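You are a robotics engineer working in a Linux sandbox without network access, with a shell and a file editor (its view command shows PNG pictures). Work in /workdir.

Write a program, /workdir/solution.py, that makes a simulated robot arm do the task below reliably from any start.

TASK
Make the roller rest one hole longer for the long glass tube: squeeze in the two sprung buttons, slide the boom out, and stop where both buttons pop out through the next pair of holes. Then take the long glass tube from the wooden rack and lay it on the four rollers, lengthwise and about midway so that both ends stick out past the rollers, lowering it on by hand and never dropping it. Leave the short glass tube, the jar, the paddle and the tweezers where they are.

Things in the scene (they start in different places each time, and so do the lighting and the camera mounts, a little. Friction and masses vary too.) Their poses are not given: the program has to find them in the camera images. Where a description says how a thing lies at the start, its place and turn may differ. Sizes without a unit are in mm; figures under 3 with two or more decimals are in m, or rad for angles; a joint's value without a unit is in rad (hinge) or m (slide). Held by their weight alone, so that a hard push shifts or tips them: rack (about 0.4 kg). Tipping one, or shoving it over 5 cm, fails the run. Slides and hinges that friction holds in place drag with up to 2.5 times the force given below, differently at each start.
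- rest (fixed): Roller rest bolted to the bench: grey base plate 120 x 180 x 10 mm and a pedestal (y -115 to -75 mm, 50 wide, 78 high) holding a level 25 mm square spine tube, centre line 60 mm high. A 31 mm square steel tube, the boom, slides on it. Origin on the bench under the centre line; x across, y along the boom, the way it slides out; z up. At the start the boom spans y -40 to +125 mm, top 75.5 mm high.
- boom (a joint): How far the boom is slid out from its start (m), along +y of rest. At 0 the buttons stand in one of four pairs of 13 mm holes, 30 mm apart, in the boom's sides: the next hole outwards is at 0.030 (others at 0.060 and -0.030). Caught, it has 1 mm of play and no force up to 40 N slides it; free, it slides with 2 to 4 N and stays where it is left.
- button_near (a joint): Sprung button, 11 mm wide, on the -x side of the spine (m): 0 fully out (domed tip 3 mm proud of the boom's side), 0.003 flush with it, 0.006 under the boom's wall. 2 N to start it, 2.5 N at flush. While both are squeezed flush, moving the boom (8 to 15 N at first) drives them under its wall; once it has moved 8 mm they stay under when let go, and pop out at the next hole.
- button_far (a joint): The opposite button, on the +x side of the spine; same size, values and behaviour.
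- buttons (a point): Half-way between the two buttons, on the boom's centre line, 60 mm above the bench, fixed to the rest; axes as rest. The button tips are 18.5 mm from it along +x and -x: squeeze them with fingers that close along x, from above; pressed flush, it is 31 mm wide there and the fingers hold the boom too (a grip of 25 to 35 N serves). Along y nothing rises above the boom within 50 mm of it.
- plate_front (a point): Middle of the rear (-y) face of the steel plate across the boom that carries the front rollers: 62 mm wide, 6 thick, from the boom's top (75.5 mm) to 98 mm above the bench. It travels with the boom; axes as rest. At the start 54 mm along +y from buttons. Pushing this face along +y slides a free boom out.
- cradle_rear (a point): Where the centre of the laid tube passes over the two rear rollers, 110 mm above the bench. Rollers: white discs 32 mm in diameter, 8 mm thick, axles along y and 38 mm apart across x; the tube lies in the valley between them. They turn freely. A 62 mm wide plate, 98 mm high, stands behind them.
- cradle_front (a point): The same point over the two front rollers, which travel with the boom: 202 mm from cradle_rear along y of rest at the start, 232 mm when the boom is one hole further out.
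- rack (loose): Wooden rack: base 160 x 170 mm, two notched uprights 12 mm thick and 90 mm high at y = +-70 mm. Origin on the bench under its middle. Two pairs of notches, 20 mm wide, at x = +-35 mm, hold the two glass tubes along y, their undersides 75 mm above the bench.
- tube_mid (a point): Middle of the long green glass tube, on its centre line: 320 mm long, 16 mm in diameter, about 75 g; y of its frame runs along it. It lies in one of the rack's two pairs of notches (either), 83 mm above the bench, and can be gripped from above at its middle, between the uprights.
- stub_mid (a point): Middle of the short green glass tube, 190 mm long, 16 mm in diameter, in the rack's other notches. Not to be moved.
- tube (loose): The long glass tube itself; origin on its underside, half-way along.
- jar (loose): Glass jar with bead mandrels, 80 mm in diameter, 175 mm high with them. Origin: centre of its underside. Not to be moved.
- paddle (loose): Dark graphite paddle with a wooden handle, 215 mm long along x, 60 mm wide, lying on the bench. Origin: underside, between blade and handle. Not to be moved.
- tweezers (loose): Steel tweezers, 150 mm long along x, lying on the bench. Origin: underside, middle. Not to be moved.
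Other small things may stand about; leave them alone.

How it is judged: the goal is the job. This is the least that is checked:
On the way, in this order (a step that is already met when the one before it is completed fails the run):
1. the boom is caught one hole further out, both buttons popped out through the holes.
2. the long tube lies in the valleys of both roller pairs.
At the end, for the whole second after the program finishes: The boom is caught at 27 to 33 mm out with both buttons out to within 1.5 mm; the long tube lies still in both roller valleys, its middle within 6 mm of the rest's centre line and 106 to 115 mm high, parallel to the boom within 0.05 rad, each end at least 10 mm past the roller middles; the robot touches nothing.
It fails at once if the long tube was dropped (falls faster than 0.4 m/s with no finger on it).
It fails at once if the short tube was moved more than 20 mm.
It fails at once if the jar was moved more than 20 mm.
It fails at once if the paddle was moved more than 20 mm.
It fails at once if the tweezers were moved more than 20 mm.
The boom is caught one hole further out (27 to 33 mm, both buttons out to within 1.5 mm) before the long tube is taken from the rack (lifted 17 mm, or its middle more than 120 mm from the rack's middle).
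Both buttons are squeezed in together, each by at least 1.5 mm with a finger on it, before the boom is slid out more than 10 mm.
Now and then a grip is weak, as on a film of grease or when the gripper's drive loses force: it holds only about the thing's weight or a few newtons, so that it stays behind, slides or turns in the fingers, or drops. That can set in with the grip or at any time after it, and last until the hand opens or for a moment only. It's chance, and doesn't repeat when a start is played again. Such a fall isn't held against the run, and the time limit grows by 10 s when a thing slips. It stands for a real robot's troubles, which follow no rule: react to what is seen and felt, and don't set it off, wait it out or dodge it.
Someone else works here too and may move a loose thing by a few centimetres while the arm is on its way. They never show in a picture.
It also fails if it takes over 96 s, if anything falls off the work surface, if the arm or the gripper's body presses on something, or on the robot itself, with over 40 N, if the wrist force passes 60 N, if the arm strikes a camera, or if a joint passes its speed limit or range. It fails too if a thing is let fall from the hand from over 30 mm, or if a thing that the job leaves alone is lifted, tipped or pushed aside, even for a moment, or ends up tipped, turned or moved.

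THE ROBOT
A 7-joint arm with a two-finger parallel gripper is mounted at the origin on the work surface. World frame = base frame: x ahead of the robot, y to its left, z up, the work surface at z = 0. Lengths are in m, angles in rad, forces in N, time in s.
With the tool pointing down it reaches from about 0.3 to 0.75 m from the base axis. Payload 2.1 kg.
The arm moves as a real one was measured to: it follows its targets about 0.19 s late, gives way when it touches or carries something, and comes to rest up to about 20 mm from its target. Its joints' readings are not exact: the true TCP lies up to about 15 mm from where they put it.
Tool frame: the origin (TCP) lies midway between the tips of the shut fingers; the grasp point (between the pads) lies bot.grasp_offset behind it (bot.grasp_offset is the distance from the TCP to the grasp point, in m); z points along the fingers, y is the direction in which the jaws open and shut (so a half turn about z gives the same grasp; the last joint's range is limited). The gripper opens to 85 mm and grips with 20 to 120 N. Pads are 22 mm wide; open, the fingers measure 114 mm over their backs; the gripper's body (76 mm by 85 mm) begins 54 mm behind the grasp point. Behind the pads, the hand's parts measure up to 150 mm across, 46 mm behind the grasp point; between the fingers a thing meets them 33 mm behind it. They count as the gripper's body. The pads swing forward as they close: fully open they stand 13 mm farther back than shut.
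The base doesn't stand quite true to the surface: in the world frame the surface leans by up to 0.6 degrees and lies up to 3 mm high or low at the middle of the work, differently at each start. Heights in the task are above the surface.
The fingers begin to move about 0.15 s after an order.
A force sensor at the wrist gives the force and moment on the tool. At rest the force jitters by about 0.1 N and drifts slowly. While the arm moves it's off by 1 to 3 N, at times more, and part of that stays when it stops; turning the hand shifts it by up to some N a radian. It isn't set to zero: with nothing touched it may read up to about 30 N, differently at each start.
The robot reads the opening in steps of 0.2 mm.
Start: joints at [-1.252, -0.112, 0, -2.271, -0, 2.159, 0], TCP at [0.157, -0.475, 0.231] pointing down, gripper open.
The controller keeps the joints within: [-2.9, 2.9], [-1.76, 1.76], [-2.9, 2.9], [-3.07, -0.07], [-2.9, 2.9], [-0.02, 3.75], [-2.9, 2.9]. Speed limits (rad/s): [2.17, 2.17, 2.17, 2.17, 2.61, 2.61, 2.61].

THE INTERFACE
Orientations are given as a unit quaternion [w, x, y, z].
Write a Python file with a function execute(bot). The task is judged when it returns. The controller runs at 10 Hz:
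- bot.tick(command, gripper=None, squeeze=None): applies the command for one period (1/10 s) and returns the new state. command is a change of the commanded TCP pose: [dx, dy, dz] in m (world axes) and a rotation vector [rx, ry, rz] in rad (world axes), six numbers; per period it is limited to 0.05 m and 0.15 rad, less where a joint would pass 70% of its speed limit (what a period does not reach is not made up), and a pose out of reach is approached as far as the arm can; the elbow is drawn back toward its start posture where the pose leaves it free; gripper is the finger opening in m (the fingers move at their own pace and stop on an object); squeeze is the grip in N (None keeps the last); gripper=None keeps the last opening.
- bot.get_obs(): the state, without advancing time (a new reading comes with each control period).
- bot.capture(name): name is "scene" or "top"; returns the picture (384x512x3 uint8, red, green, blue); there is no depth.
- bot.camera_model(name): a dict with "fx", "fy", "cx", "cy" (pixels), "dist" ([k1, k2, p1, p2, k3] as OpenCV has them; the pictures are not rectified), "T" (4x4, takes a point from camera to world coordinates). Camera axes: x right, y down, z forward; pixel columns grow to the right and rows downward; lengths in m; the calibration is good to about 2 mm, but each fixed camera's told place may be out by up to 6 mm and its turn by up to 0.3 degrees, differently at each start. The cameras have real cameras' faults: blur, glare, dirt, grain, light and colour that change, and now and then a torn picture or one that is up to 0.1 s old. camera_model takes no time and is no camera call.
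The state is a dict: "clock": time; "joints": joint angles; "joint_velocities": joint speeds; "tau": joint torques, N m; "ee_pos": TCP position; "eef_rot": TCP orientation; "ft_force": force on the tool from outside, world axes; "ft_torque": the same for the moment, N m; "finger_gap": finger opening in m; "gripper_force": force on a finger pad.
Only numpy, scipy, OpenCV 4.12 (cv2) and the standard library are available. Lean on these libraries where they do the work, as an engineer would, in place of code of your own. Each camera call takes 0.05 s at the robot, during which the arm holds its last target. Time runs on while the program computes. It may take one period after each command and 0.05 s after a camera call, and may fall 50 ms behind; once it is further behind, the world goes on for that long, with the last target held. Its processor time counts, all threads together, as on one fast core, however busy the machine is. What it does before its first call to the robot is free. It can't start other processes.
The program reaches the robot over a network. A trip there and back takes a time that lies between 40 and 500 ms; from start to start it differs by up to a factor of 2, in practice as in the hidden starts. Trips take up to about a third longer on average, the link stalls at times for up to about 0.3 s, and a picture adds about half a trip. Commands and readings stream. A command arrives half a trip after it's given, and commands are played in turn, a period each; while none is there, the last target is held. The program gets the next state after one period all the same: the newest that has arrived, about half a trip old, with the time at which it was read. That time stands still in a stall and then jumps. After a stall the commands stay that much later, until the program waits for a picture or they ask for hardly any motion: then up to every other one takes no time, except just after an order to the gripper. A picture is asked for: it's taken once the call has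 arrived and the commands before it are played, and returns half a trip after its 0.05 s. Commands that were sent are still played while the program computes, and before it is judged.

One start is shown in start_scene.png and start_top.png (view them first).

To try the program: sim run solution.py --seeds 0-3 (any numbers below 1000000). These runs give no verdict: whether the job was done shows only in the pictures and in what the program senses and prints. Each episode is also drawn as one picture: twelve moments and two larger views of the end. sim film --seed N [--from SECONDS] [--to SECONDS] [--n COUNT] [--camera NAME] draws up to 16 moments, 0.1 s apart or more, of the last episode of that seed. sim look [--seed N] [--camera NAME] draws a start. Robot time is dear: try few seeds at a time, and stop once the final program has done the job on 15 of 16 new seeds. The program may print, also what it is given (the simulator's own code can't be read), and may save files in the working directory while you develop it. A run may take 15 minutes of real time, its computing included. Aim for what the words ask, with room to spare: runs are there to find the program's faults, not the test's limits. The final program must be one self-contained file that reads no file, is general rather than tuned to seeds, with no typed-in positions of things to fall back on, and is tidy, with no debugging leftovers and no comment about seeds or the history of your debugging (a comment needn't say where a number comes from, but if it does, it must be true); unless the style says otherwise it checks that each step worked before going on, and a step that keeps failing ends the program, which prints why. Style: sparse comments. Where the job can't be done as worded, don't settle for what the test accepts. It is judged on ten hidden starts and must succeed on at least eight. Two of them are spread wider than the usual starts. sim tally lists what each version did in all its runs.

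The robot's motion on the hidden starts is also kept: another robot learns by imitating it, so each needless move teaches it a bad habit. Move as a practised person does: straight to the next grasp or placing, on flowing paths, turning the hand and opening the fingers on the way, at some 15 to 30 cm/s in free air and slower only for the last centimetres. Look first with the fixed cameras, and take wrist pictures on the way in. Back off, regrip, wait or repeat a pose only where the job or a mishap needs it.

View /workdir/start_scene.png

View /workdir/start_top.png

```bash
cd /workdir; ls -la; sim --help; sim run --help; sim look --help; sim film --help; nproc; python3 -c "import cv2,scipy,numpy;print(cv2.__version__,scipy.__version__,numpy.__version__)"
```

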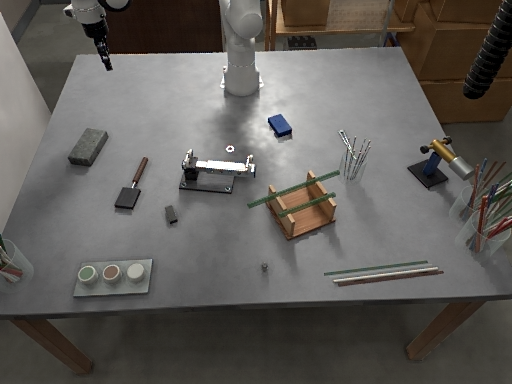

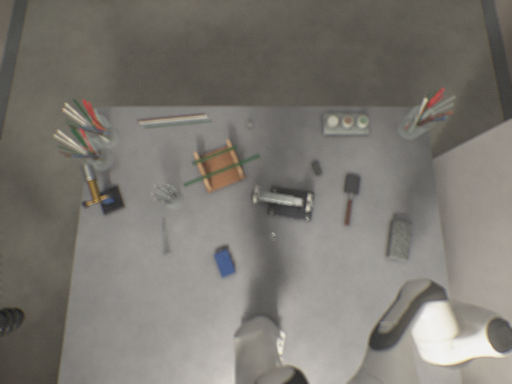

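```text
total 512
drwxr-xr-x  3 agent agent   4096 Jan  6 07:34 .
drwxr-xr-x 23 root  root    4096 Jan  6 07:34 ..
drwxr-xr-x  2 agent agent   4096 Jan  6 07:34 pics
-rw-r--r--  1 agent agent 243063 Jan  1  1970 start_scene.png
-rw-r--r--  1 agent agent 263082 Jan  1  1970 start_top.png
usage: sim [-h] {run,look,film,tally} ...

positional arguments:
  {run,look,film,tally}

options:
  -h, --help            show this help message and exit
usage: sim run [-h] [--seeds SEEDS] [--film] program

positional arguments:
  program

options:
  -h, --help     show this help message and exit
  --seeds SEEDS
  --film
usage: sim look [-h] [--seed SEED] [--camera CAMERA]

options:
  -h, --help       show this help message and exit
  --seed SEED
  --camera CAMERA
usage: sim film [-h] [--seed SEED] [--from START] [--to STOP] [--n N]
                [--camera CAMERA]

options:
  -h, --help       show this help message and exit
  --seed SEED
  --from START
  --to STOP
  --n N
  --camera CAMERA
4
4.12.0 1.16.1 2.3.5
```

```bash
cd /workdir; mkdir -p data; cat > probe.py <<'E'
import numpy as np, pickle, os, time
def execute(bot):
    o=bot.get_obs(); print(o); print(bot.grasp_offset, [a for a in dir(bot) if not a.startswith('_')])
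    d={'cam':{n:bot.camera_model(n) for n in('scene','top')},'img':{'scene':[],'top':[]}}
    print(d['cam'])
    for i in range(3):
        for n in('scene','top'):
            d['img'][n].append(bot.capture(n)); print(bot.get_obs()['clock'])
    k=len(os.listdir('data'))
    pickle.dump(d,open('data/p%02d.pkl'%k,'wb'))
E
sim run probe.py --seeds 0-1; ls data pics; sim look --seed 1; sim tally
```

```text
seed 0: ran (4.98 s)
  peaks (forces smoothed over 0.04 s; joint_speed as a share of its limit): {'wrist_N': 0.11, 'joint_speed': 0.0}
  printed:
    {'clock': 0.0, 'joints': array([-1.25200783e+00, -1.04116220e-01,  1.51069286e-05, -2.27015449e+00,
           -9.60236720e-08,  2.15926638e+00,  1.49717692e-05]), 'joint_velocities': array([-1.11744957e-03, -1.20155678e-03, -4.91675069e-04, -4.40918933e-04,
            6.16270766e-04,  1.58751131e-03, -8.07665933e-05]), 'tau': array([ -0.04998092, -27.3224477 ,  -0.12340816,  22.98560536,
             0.5766161 ,   2.6173908 ,  -0.08779311]), 'ee_pos': array([ 0.15656673, -0.474356  ,  0.22787215]), 'eef_rot': array([-0.00198315,  0.81037071, -0.58590771, -0.00274439]), 'ft_force': array([  5.39779679,  10.52047541, -17.63110344]), 'ft_torque': array([ 0.3350988 , -0.0133643 ,  0.09188357]), 'gripper_force': 0.0, 'finger_gap': 0.08549}
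    0.0187 ['IKError', 'camera_model', 'capture', 'get_obs', 'grasp_offset', 'tick']
    {'scene': {'fx': 389.84000000000003, 'fy': 389.84000000000003, 'cx': 249.34, 'cy': 167.74, 'dist': array([ 0.16, -0.22,  0.  ,  0.  ,  0.  ]), 'T': array([[ 0.06672937,  0.76112165, -0.64516744,  1.36293338],
           [ 0.9977091 , -0.04369076,  0.0516494 , -0.03655629],
           [ 0.01112362, -0.64713596, -0.76229346,  1.06324253],
           [ 0.        ,  0.        ,  0.        ,  1.        ]])}, 'top': {'fx': 293.384, 'fy': 293.432, 'cx': 256.524, 'cy': 185.292, 'dist': array([-3.283e-02,  3.659e-02, -2.300e-04,  3.000e-05, -1.260e-02]), 'T': array([[-0.02544391, -0.97762244,  0.20882284,  0.31367225],
           [-0.99964601,  0.02650665,  0.00229188,  0.00975724],
           [-0.00777578, -0.2086906 , -0.9779508 ,  1.21049842],
           [ 0.        ,  0.        ,  0.        ,  1.        ]])}}
    0.4167
    1.0417
    1.6667
    2.2333
    2.8583
    3.4333
seed 1: ran (4.85 s)
  peaks (forces smoothed over 0.04 s; joint_speed as a share of its limit): {'wrist_N': 0.07, 'joint_speed': 0.0}
  printed:
    {'clock': 0.0, 'joints': array([-1.25199835e+00, -1.04117504e-01,  1.85517338e-06, -2.27016604e+00,
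            2.69684838e-06,  2.15929091e+00, -3.95542671e-06]), 'joint_velocities': array([-0.00103161,  0.00014084,  0.0012436 ,  0.00073591,  0.00053727,
            0.00091856,  0.00080876]), 'tau': array([  0.21042015, -27.39305499,   0.1600169 ,  22.96450795,
             0.58495154,   2.61281197,  -0.08875295]), 'ee_pos': array([ 0.15656625, -0.47435835,  0.2278697 ]), 'eef_rot': array([-0.0019805 ,  0.81037473, -0.58590219, -0.00273751]), 'ft_force': array([ 1.60698427, -9.92544439, -4.54361157]), 'ft_torque': array([ 0.02462296, -0.01984026,  0.02869502]), 'gripper_force': 0.0, 'finger_gap': 0.08549}
    0.0187 ['IKError', 'camera_model', 'capture', 'get_obs', 'grasp_offset', 'tick']
    {'scene': {'fx': 389.84000000000003, 'fy': 389.84000000000003, 'cx': 249.34, 'cy': 167.74, 'dist': array([ 0.16, -0.22,  0.  ,  0.  ,  0.  ]), 'T': array([[ 0.10078871,  0.74235646, -0.66238095,  1.3739742 ],
           [ 0.99489031, -0.07124951,  0.07153161, -0.05149325],
           [ 0.00590763, -0.66620596, -0.7457444 ,  1.01573693],
           [ 0.        ,  0.        ,  0.        ,  1.        ]])}, 'top': {'fx': 293.384, 'fy': 293.432, 'cx': 256.524, 'cy': 185.292, 'dist': array([-3.283e-02,  3.659e-02, -2.300e-04,  3.000e-05, -1.260e-02]), 'T': array([[-4.00448742e-02, -9.77164999e-01,  2.08674322e-01,
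             3.06144974e-01],
           [-9.99159894e-01,  4.09814461e-02,  1.64862331e-04,
             2.77417111e-02],
           [-8.71287317e-03, -2.08492411e-01, -9.77985174e-01,
             1.23079540e+00],
           [ 0.00000000e+00,  0.00000000e+00,  0.00000000e+00,
             1.00000000e+00]])}}
    0.4083
    1.0417
    1.6333
    2.2333
    2.7833
    3.3417
2 run
data:
p00.pkl
p01.pkl

pics:
picture: /workdir/pics/look_1.png
version 1, probe.py: 2 runs, on seeds 0-1; peak wrist force 0 N, highest fall 0 mm, largest shift of a thing to be left alone 0 mm
The program as it stands hasn't run.
```

```bash
cd /workdir; ls -la pics; python3 -c "
import cv2
print(cv2.imread('pics/look_1.png').shape)
import pickle,numpy as np
rows=[]
for k in range(2):
    d=pickle.load(open('data/p%02d.pkl'%k,'rb'))
    for n in ('scene','top'):
        im=d['img'][n][0][...,::-1]
        cv2.imwrite('pics/%s%d.png'%(n,k),cv2.resize(im[60:300,120:400],None,fx=4,fy=4,interpolation=cv2.INTER_CUBIC))
"
```

View /workdir/pics/look_1.png

View /workdir/pics/scene0.png

View /workdir/pics/top0.png

```text
total 260
drwxr-xr-x 2 agent agent   4096 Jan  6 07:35 .
drwxr-xr-x 4 agent agent   4096 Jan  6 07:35 ..
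-rw-r--r-- 1 agent agent 254451 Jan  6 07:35 look_1.png
(384, 512, 3)
```

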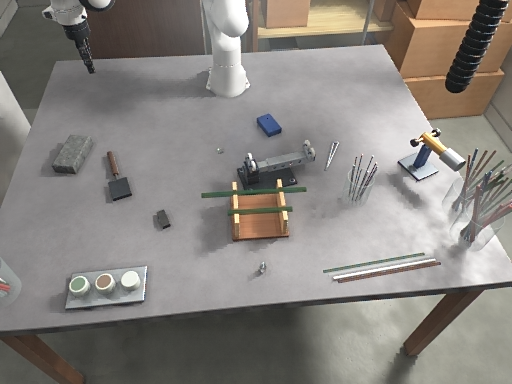

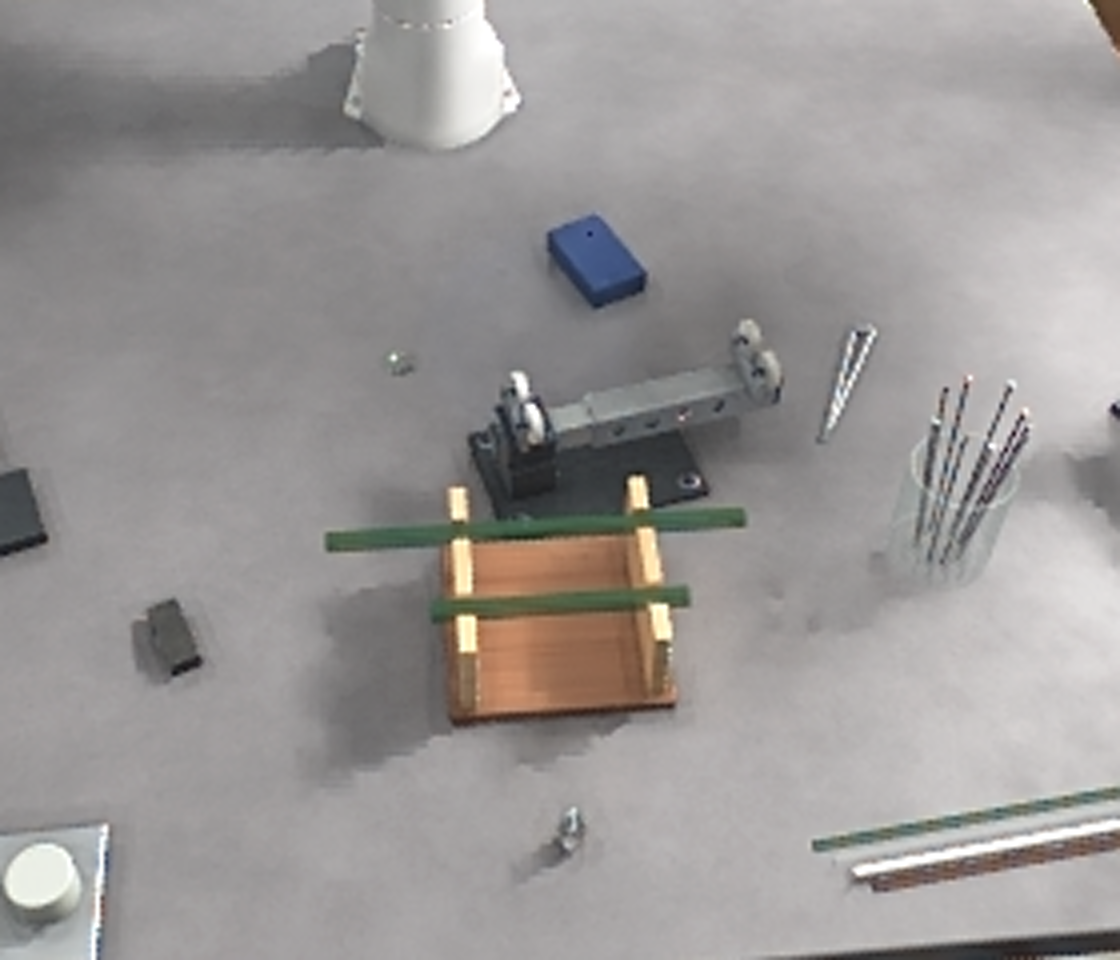

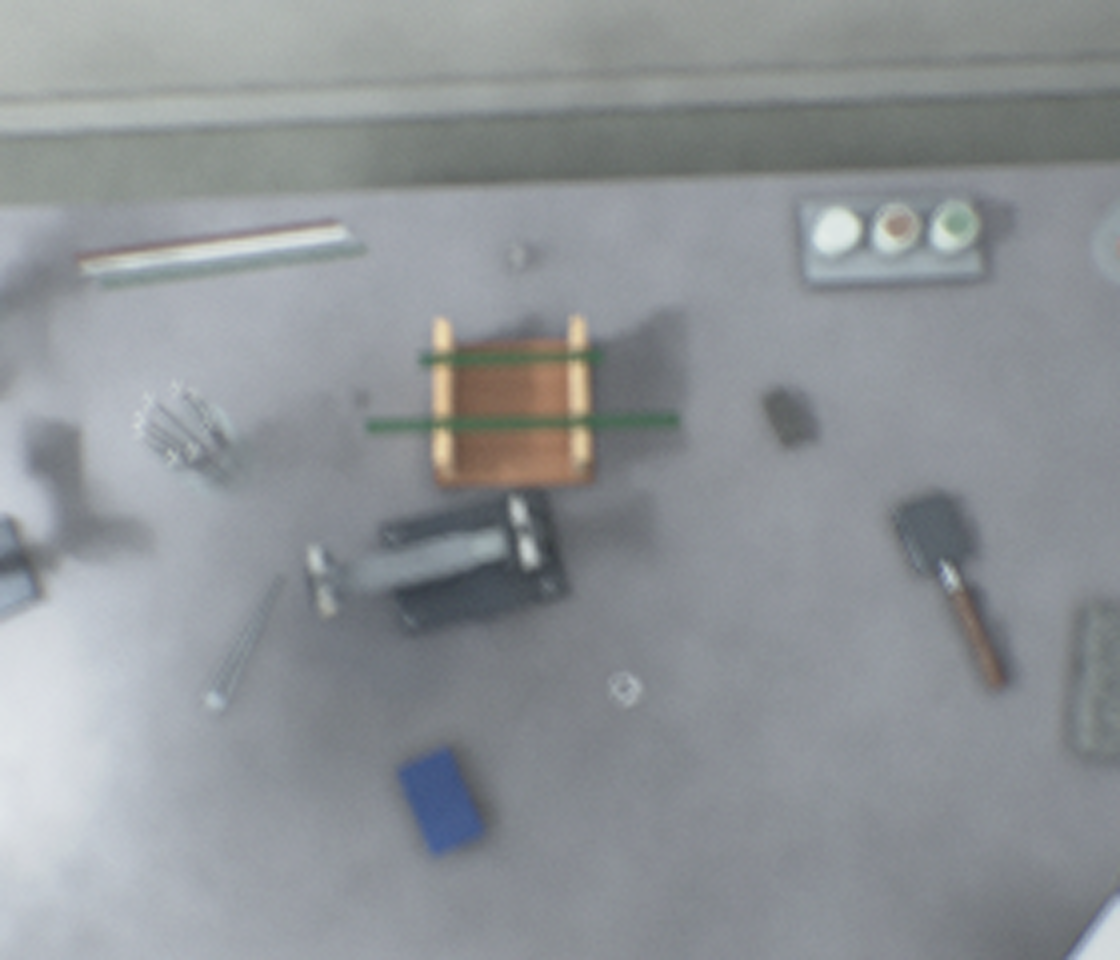

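```bash
cd /workdir; rm data/*; cat > probe.py <<'E'
import numpy as np, pickle, os, time
def execute(bot):
    d={'cam':{n:bot.camera_model(n) for n in('scene','top')},'img':{}}
    for n in('scene','top'):
        d['img'][n]=bot.capture(n)
    d['obs']=bot.get_obs()
    k='%06d'%int(d['cam']['scene']['T'][0,3]*1e6%1e6)
    print(k,d['obs']['clock'])
    pickle.dump(d,open('data/p%s.pkl'%k,'wb'))
E
sim run probe.py --seeds 0-15 | grep -v -e peaks -e printed | paste - - | tee seeds.txt
python3 -c "
import cv2,pickle,numpy as np,re,os
for l in open('seeds.txt'):
    m=re.match(r'seed (\d+).*\s(\d{6}) ',l)
    if m: os.rename('data/p%s.pkl'%m[2],'data/s%02d.pkl'%int(m[1]))
for n,sl in(('scene',np.s_[80:290,100:420]),('top',np.s_[90:300,100:420])):
    ims=[pickle.load(open('data/s%02d.pkl'%k,'rb'))['img'][n][sl][...,::-1] for k in range(16)]
    cv2.imwrite('pics/all_%s.png'%n,cv2.resize(np.vstack([np.hstack(ims[i:i+4]) for i in range(0,16,4)]),None,fx=1.5,fy=1.5,interpolation=cv2.INTER_CUBIC))
"
```

View /workdir/pics/all_scene.png

View /workdir/pics/all_top.png

```text
seed 0: ran (2.55 s)	    362933 1.0417
seed 1: ran (2.51 s)	    373974 1.0417
seed 2: ran (2.43 s)	    380208 0.95
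seed 3: ran (2.02 s)	    370845 0.625
seed 4: ran (2.31 s)	    385000 0.8667
seed 5: ran (2.39 s)	    369269 0.95
seed 6: ran (2.44 s)	    371906 0.95
seed 7: ran (2.15 s)	    352190 0.7333
seed 8: ran (2.13 s)	    399595 0.7
seed 9: ran (2.19 s)	    377214 0.7833
seed 10: ran (2.12 s)	    372991 0.7
seed 11: ran (2.13 s)	    353413 0.675
seed 12: ran (2.24 s)	    362285 0.725
seed 13: ran (2.13 s)	    393001 0.6833
seed 14: ran (2.43 s)	    376706 0.9083
seed 15: ran (2.39 s)	    362854 0.9
16 run
```

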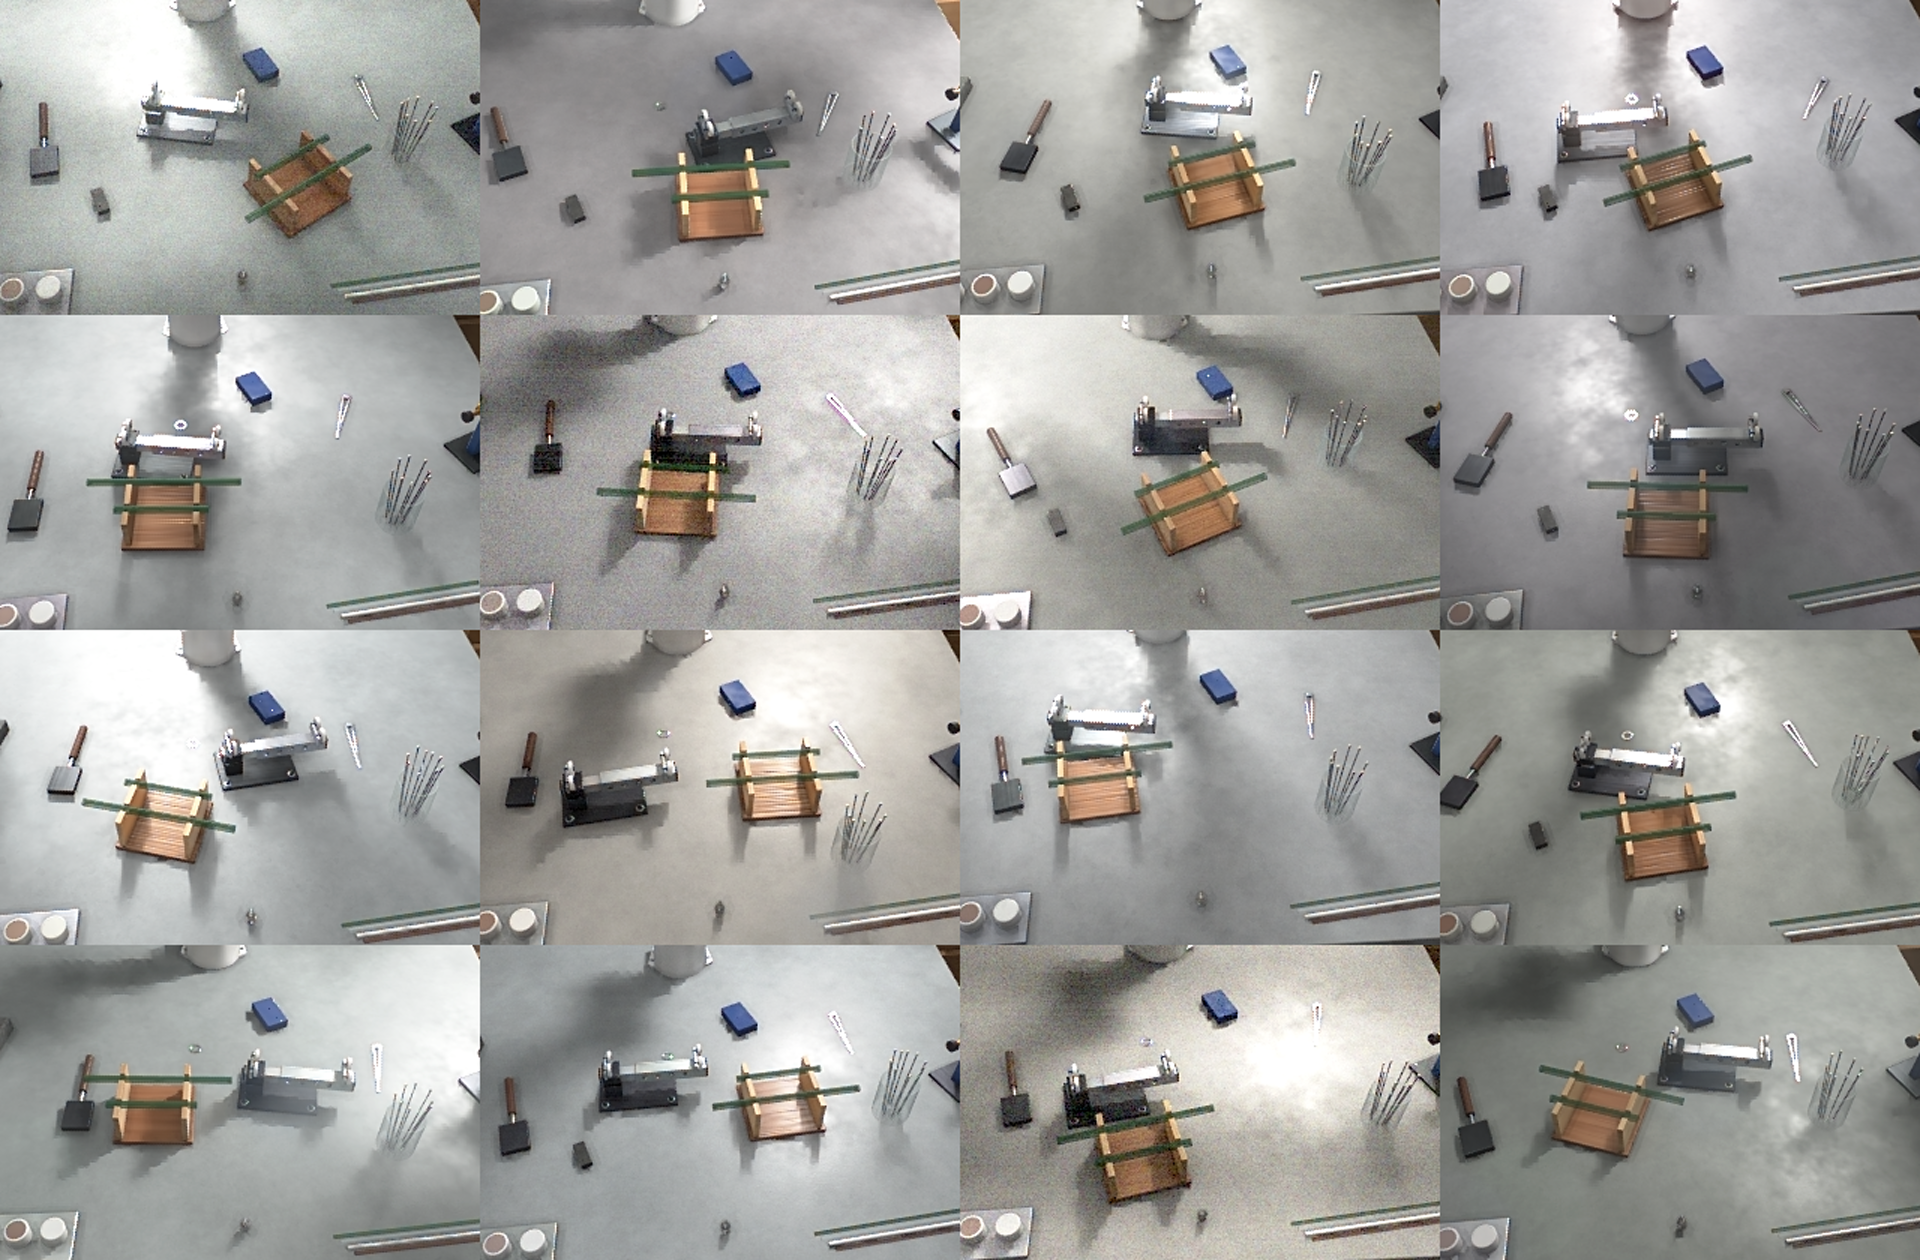

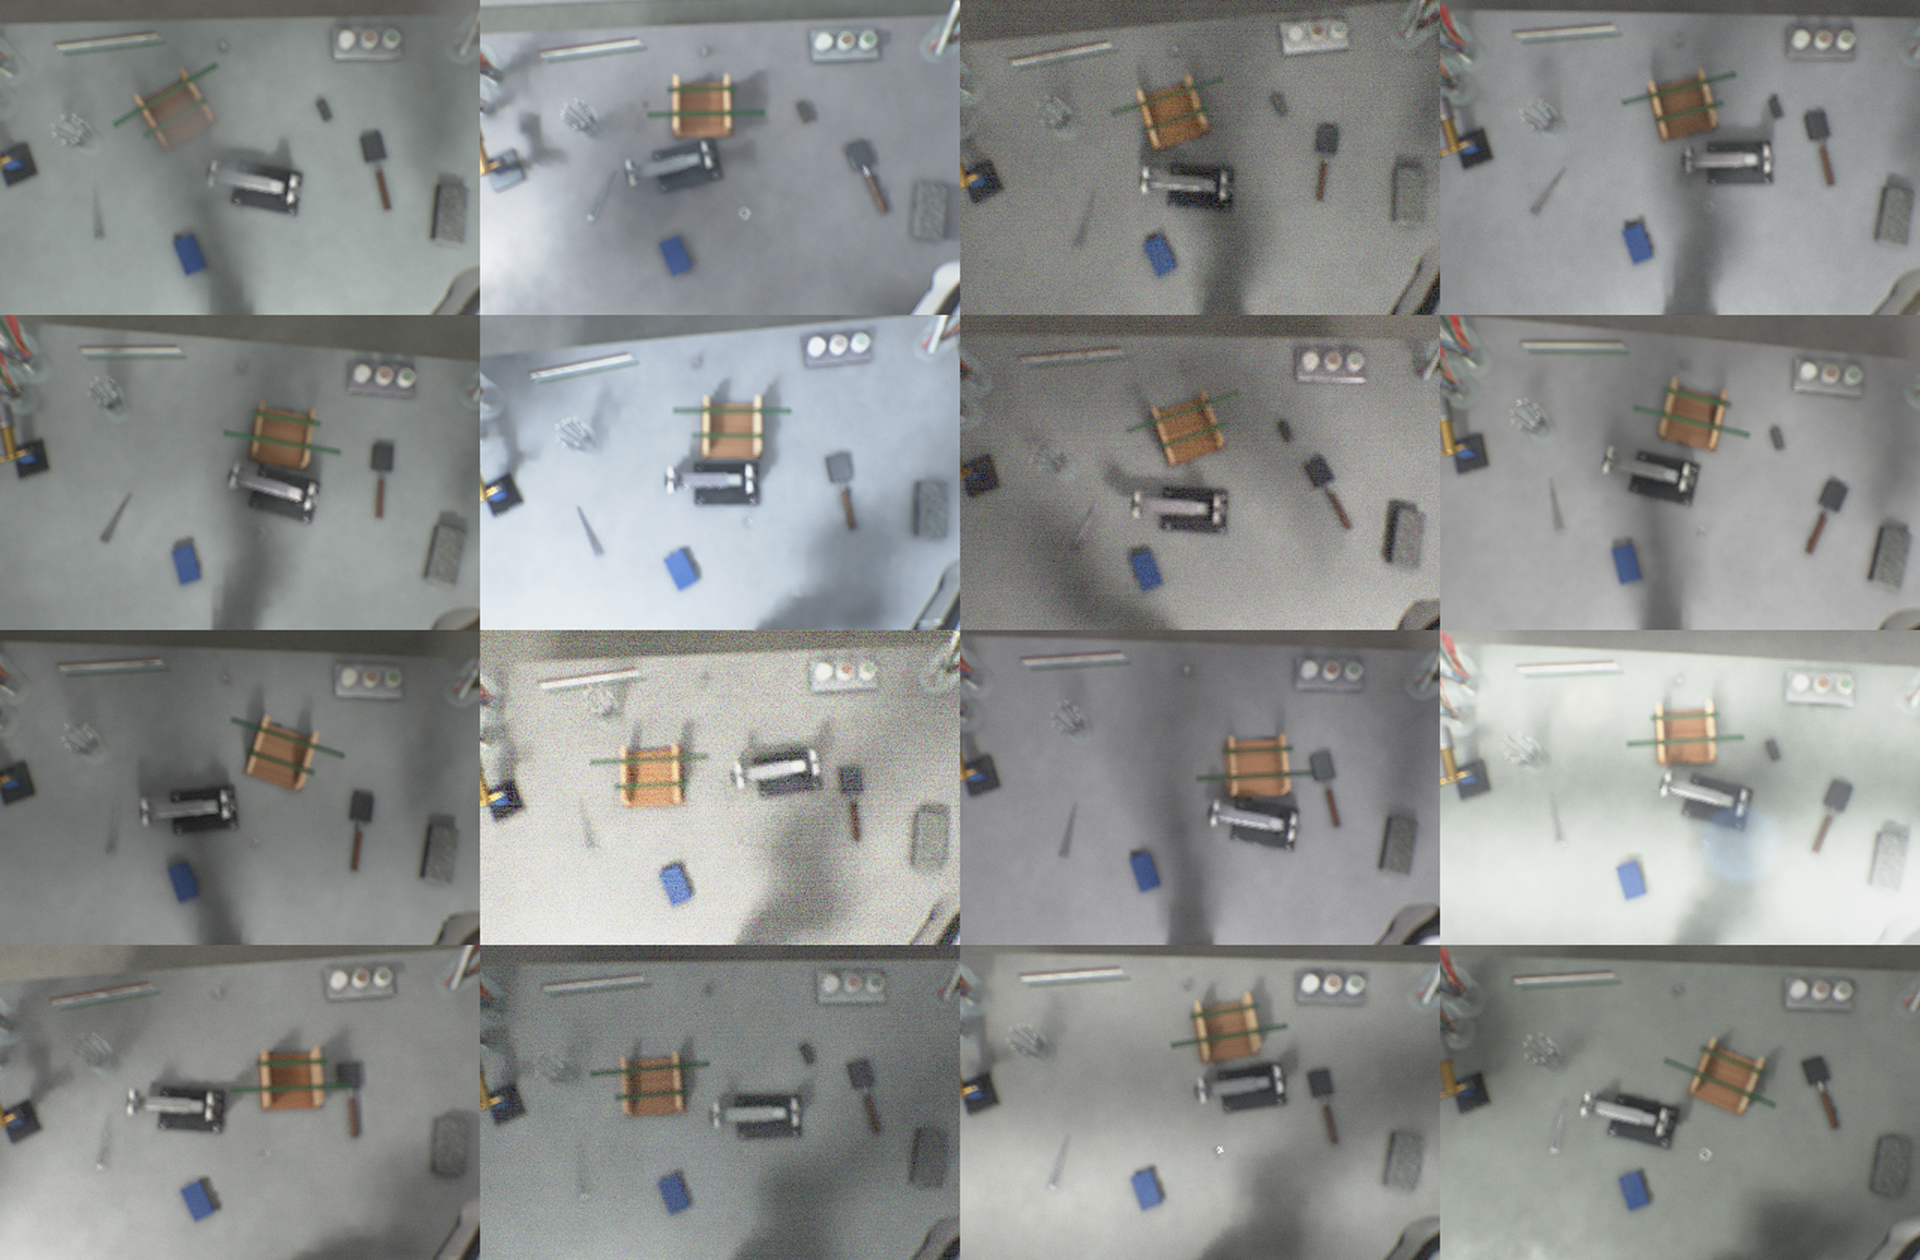

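```bash
cd /workdir; sim look --seed 1 --camera foo; cat > dev.py <<'E'
import cv2,pickle,numpy as np
def load(k): return pickle.load(open('data/s%02d.pkl'%k,'rb'))
def proj(c,P):
    P=np.asarray(P,float);T=c['T'];q=(P-T[:3,3])@T[:3,:3];x=q[...,0]/q[...,2];y=q[...,1]/q[...,2];k1,k2,p1,p2,k3=c['dist'];r=x*x+y*y;f=1+r*(k1+r*(k2+r*k3))
    return np.stack([c['fx']*(x*f+2*p1*x*y+p2*(r+2*x*x))+c['cx'],c['fy']*(y*f+p1*(r+2*y*y)+2*p2*x*y)+c['cy']],-1)
def grid(ims,n):
    while len(ims)%n: ims.append(ims[0]*0)
    return np.vstack([np.hstack(ims[i:i+n]) for i in range(0,len(ims),n)])
E
python3 -c "
from dev import *
ims=[]
for k,(x,y) in {1:(745-480,130),7:(1705-1440,440-315),8:(270,755-630),9:(615-480,790-630),11:(1625-1440,765-630),15:(1715-1440,1060-945)}.items():
    u,v=int(x/1.5+100),int(y/1.5+80)
    ims.append(cv2.resize(load(k)['img']['scene'][v-32:v+32,u-48:u+48,::-1],None,fx=9,fy=9,interpolation=cv2.INTER_CUBIC))
cv2.imwrite('pics/z.png',grid(ims,2))
"
```

View /workdir/pics/z.png

```text
refused: cameras: scene, top
```

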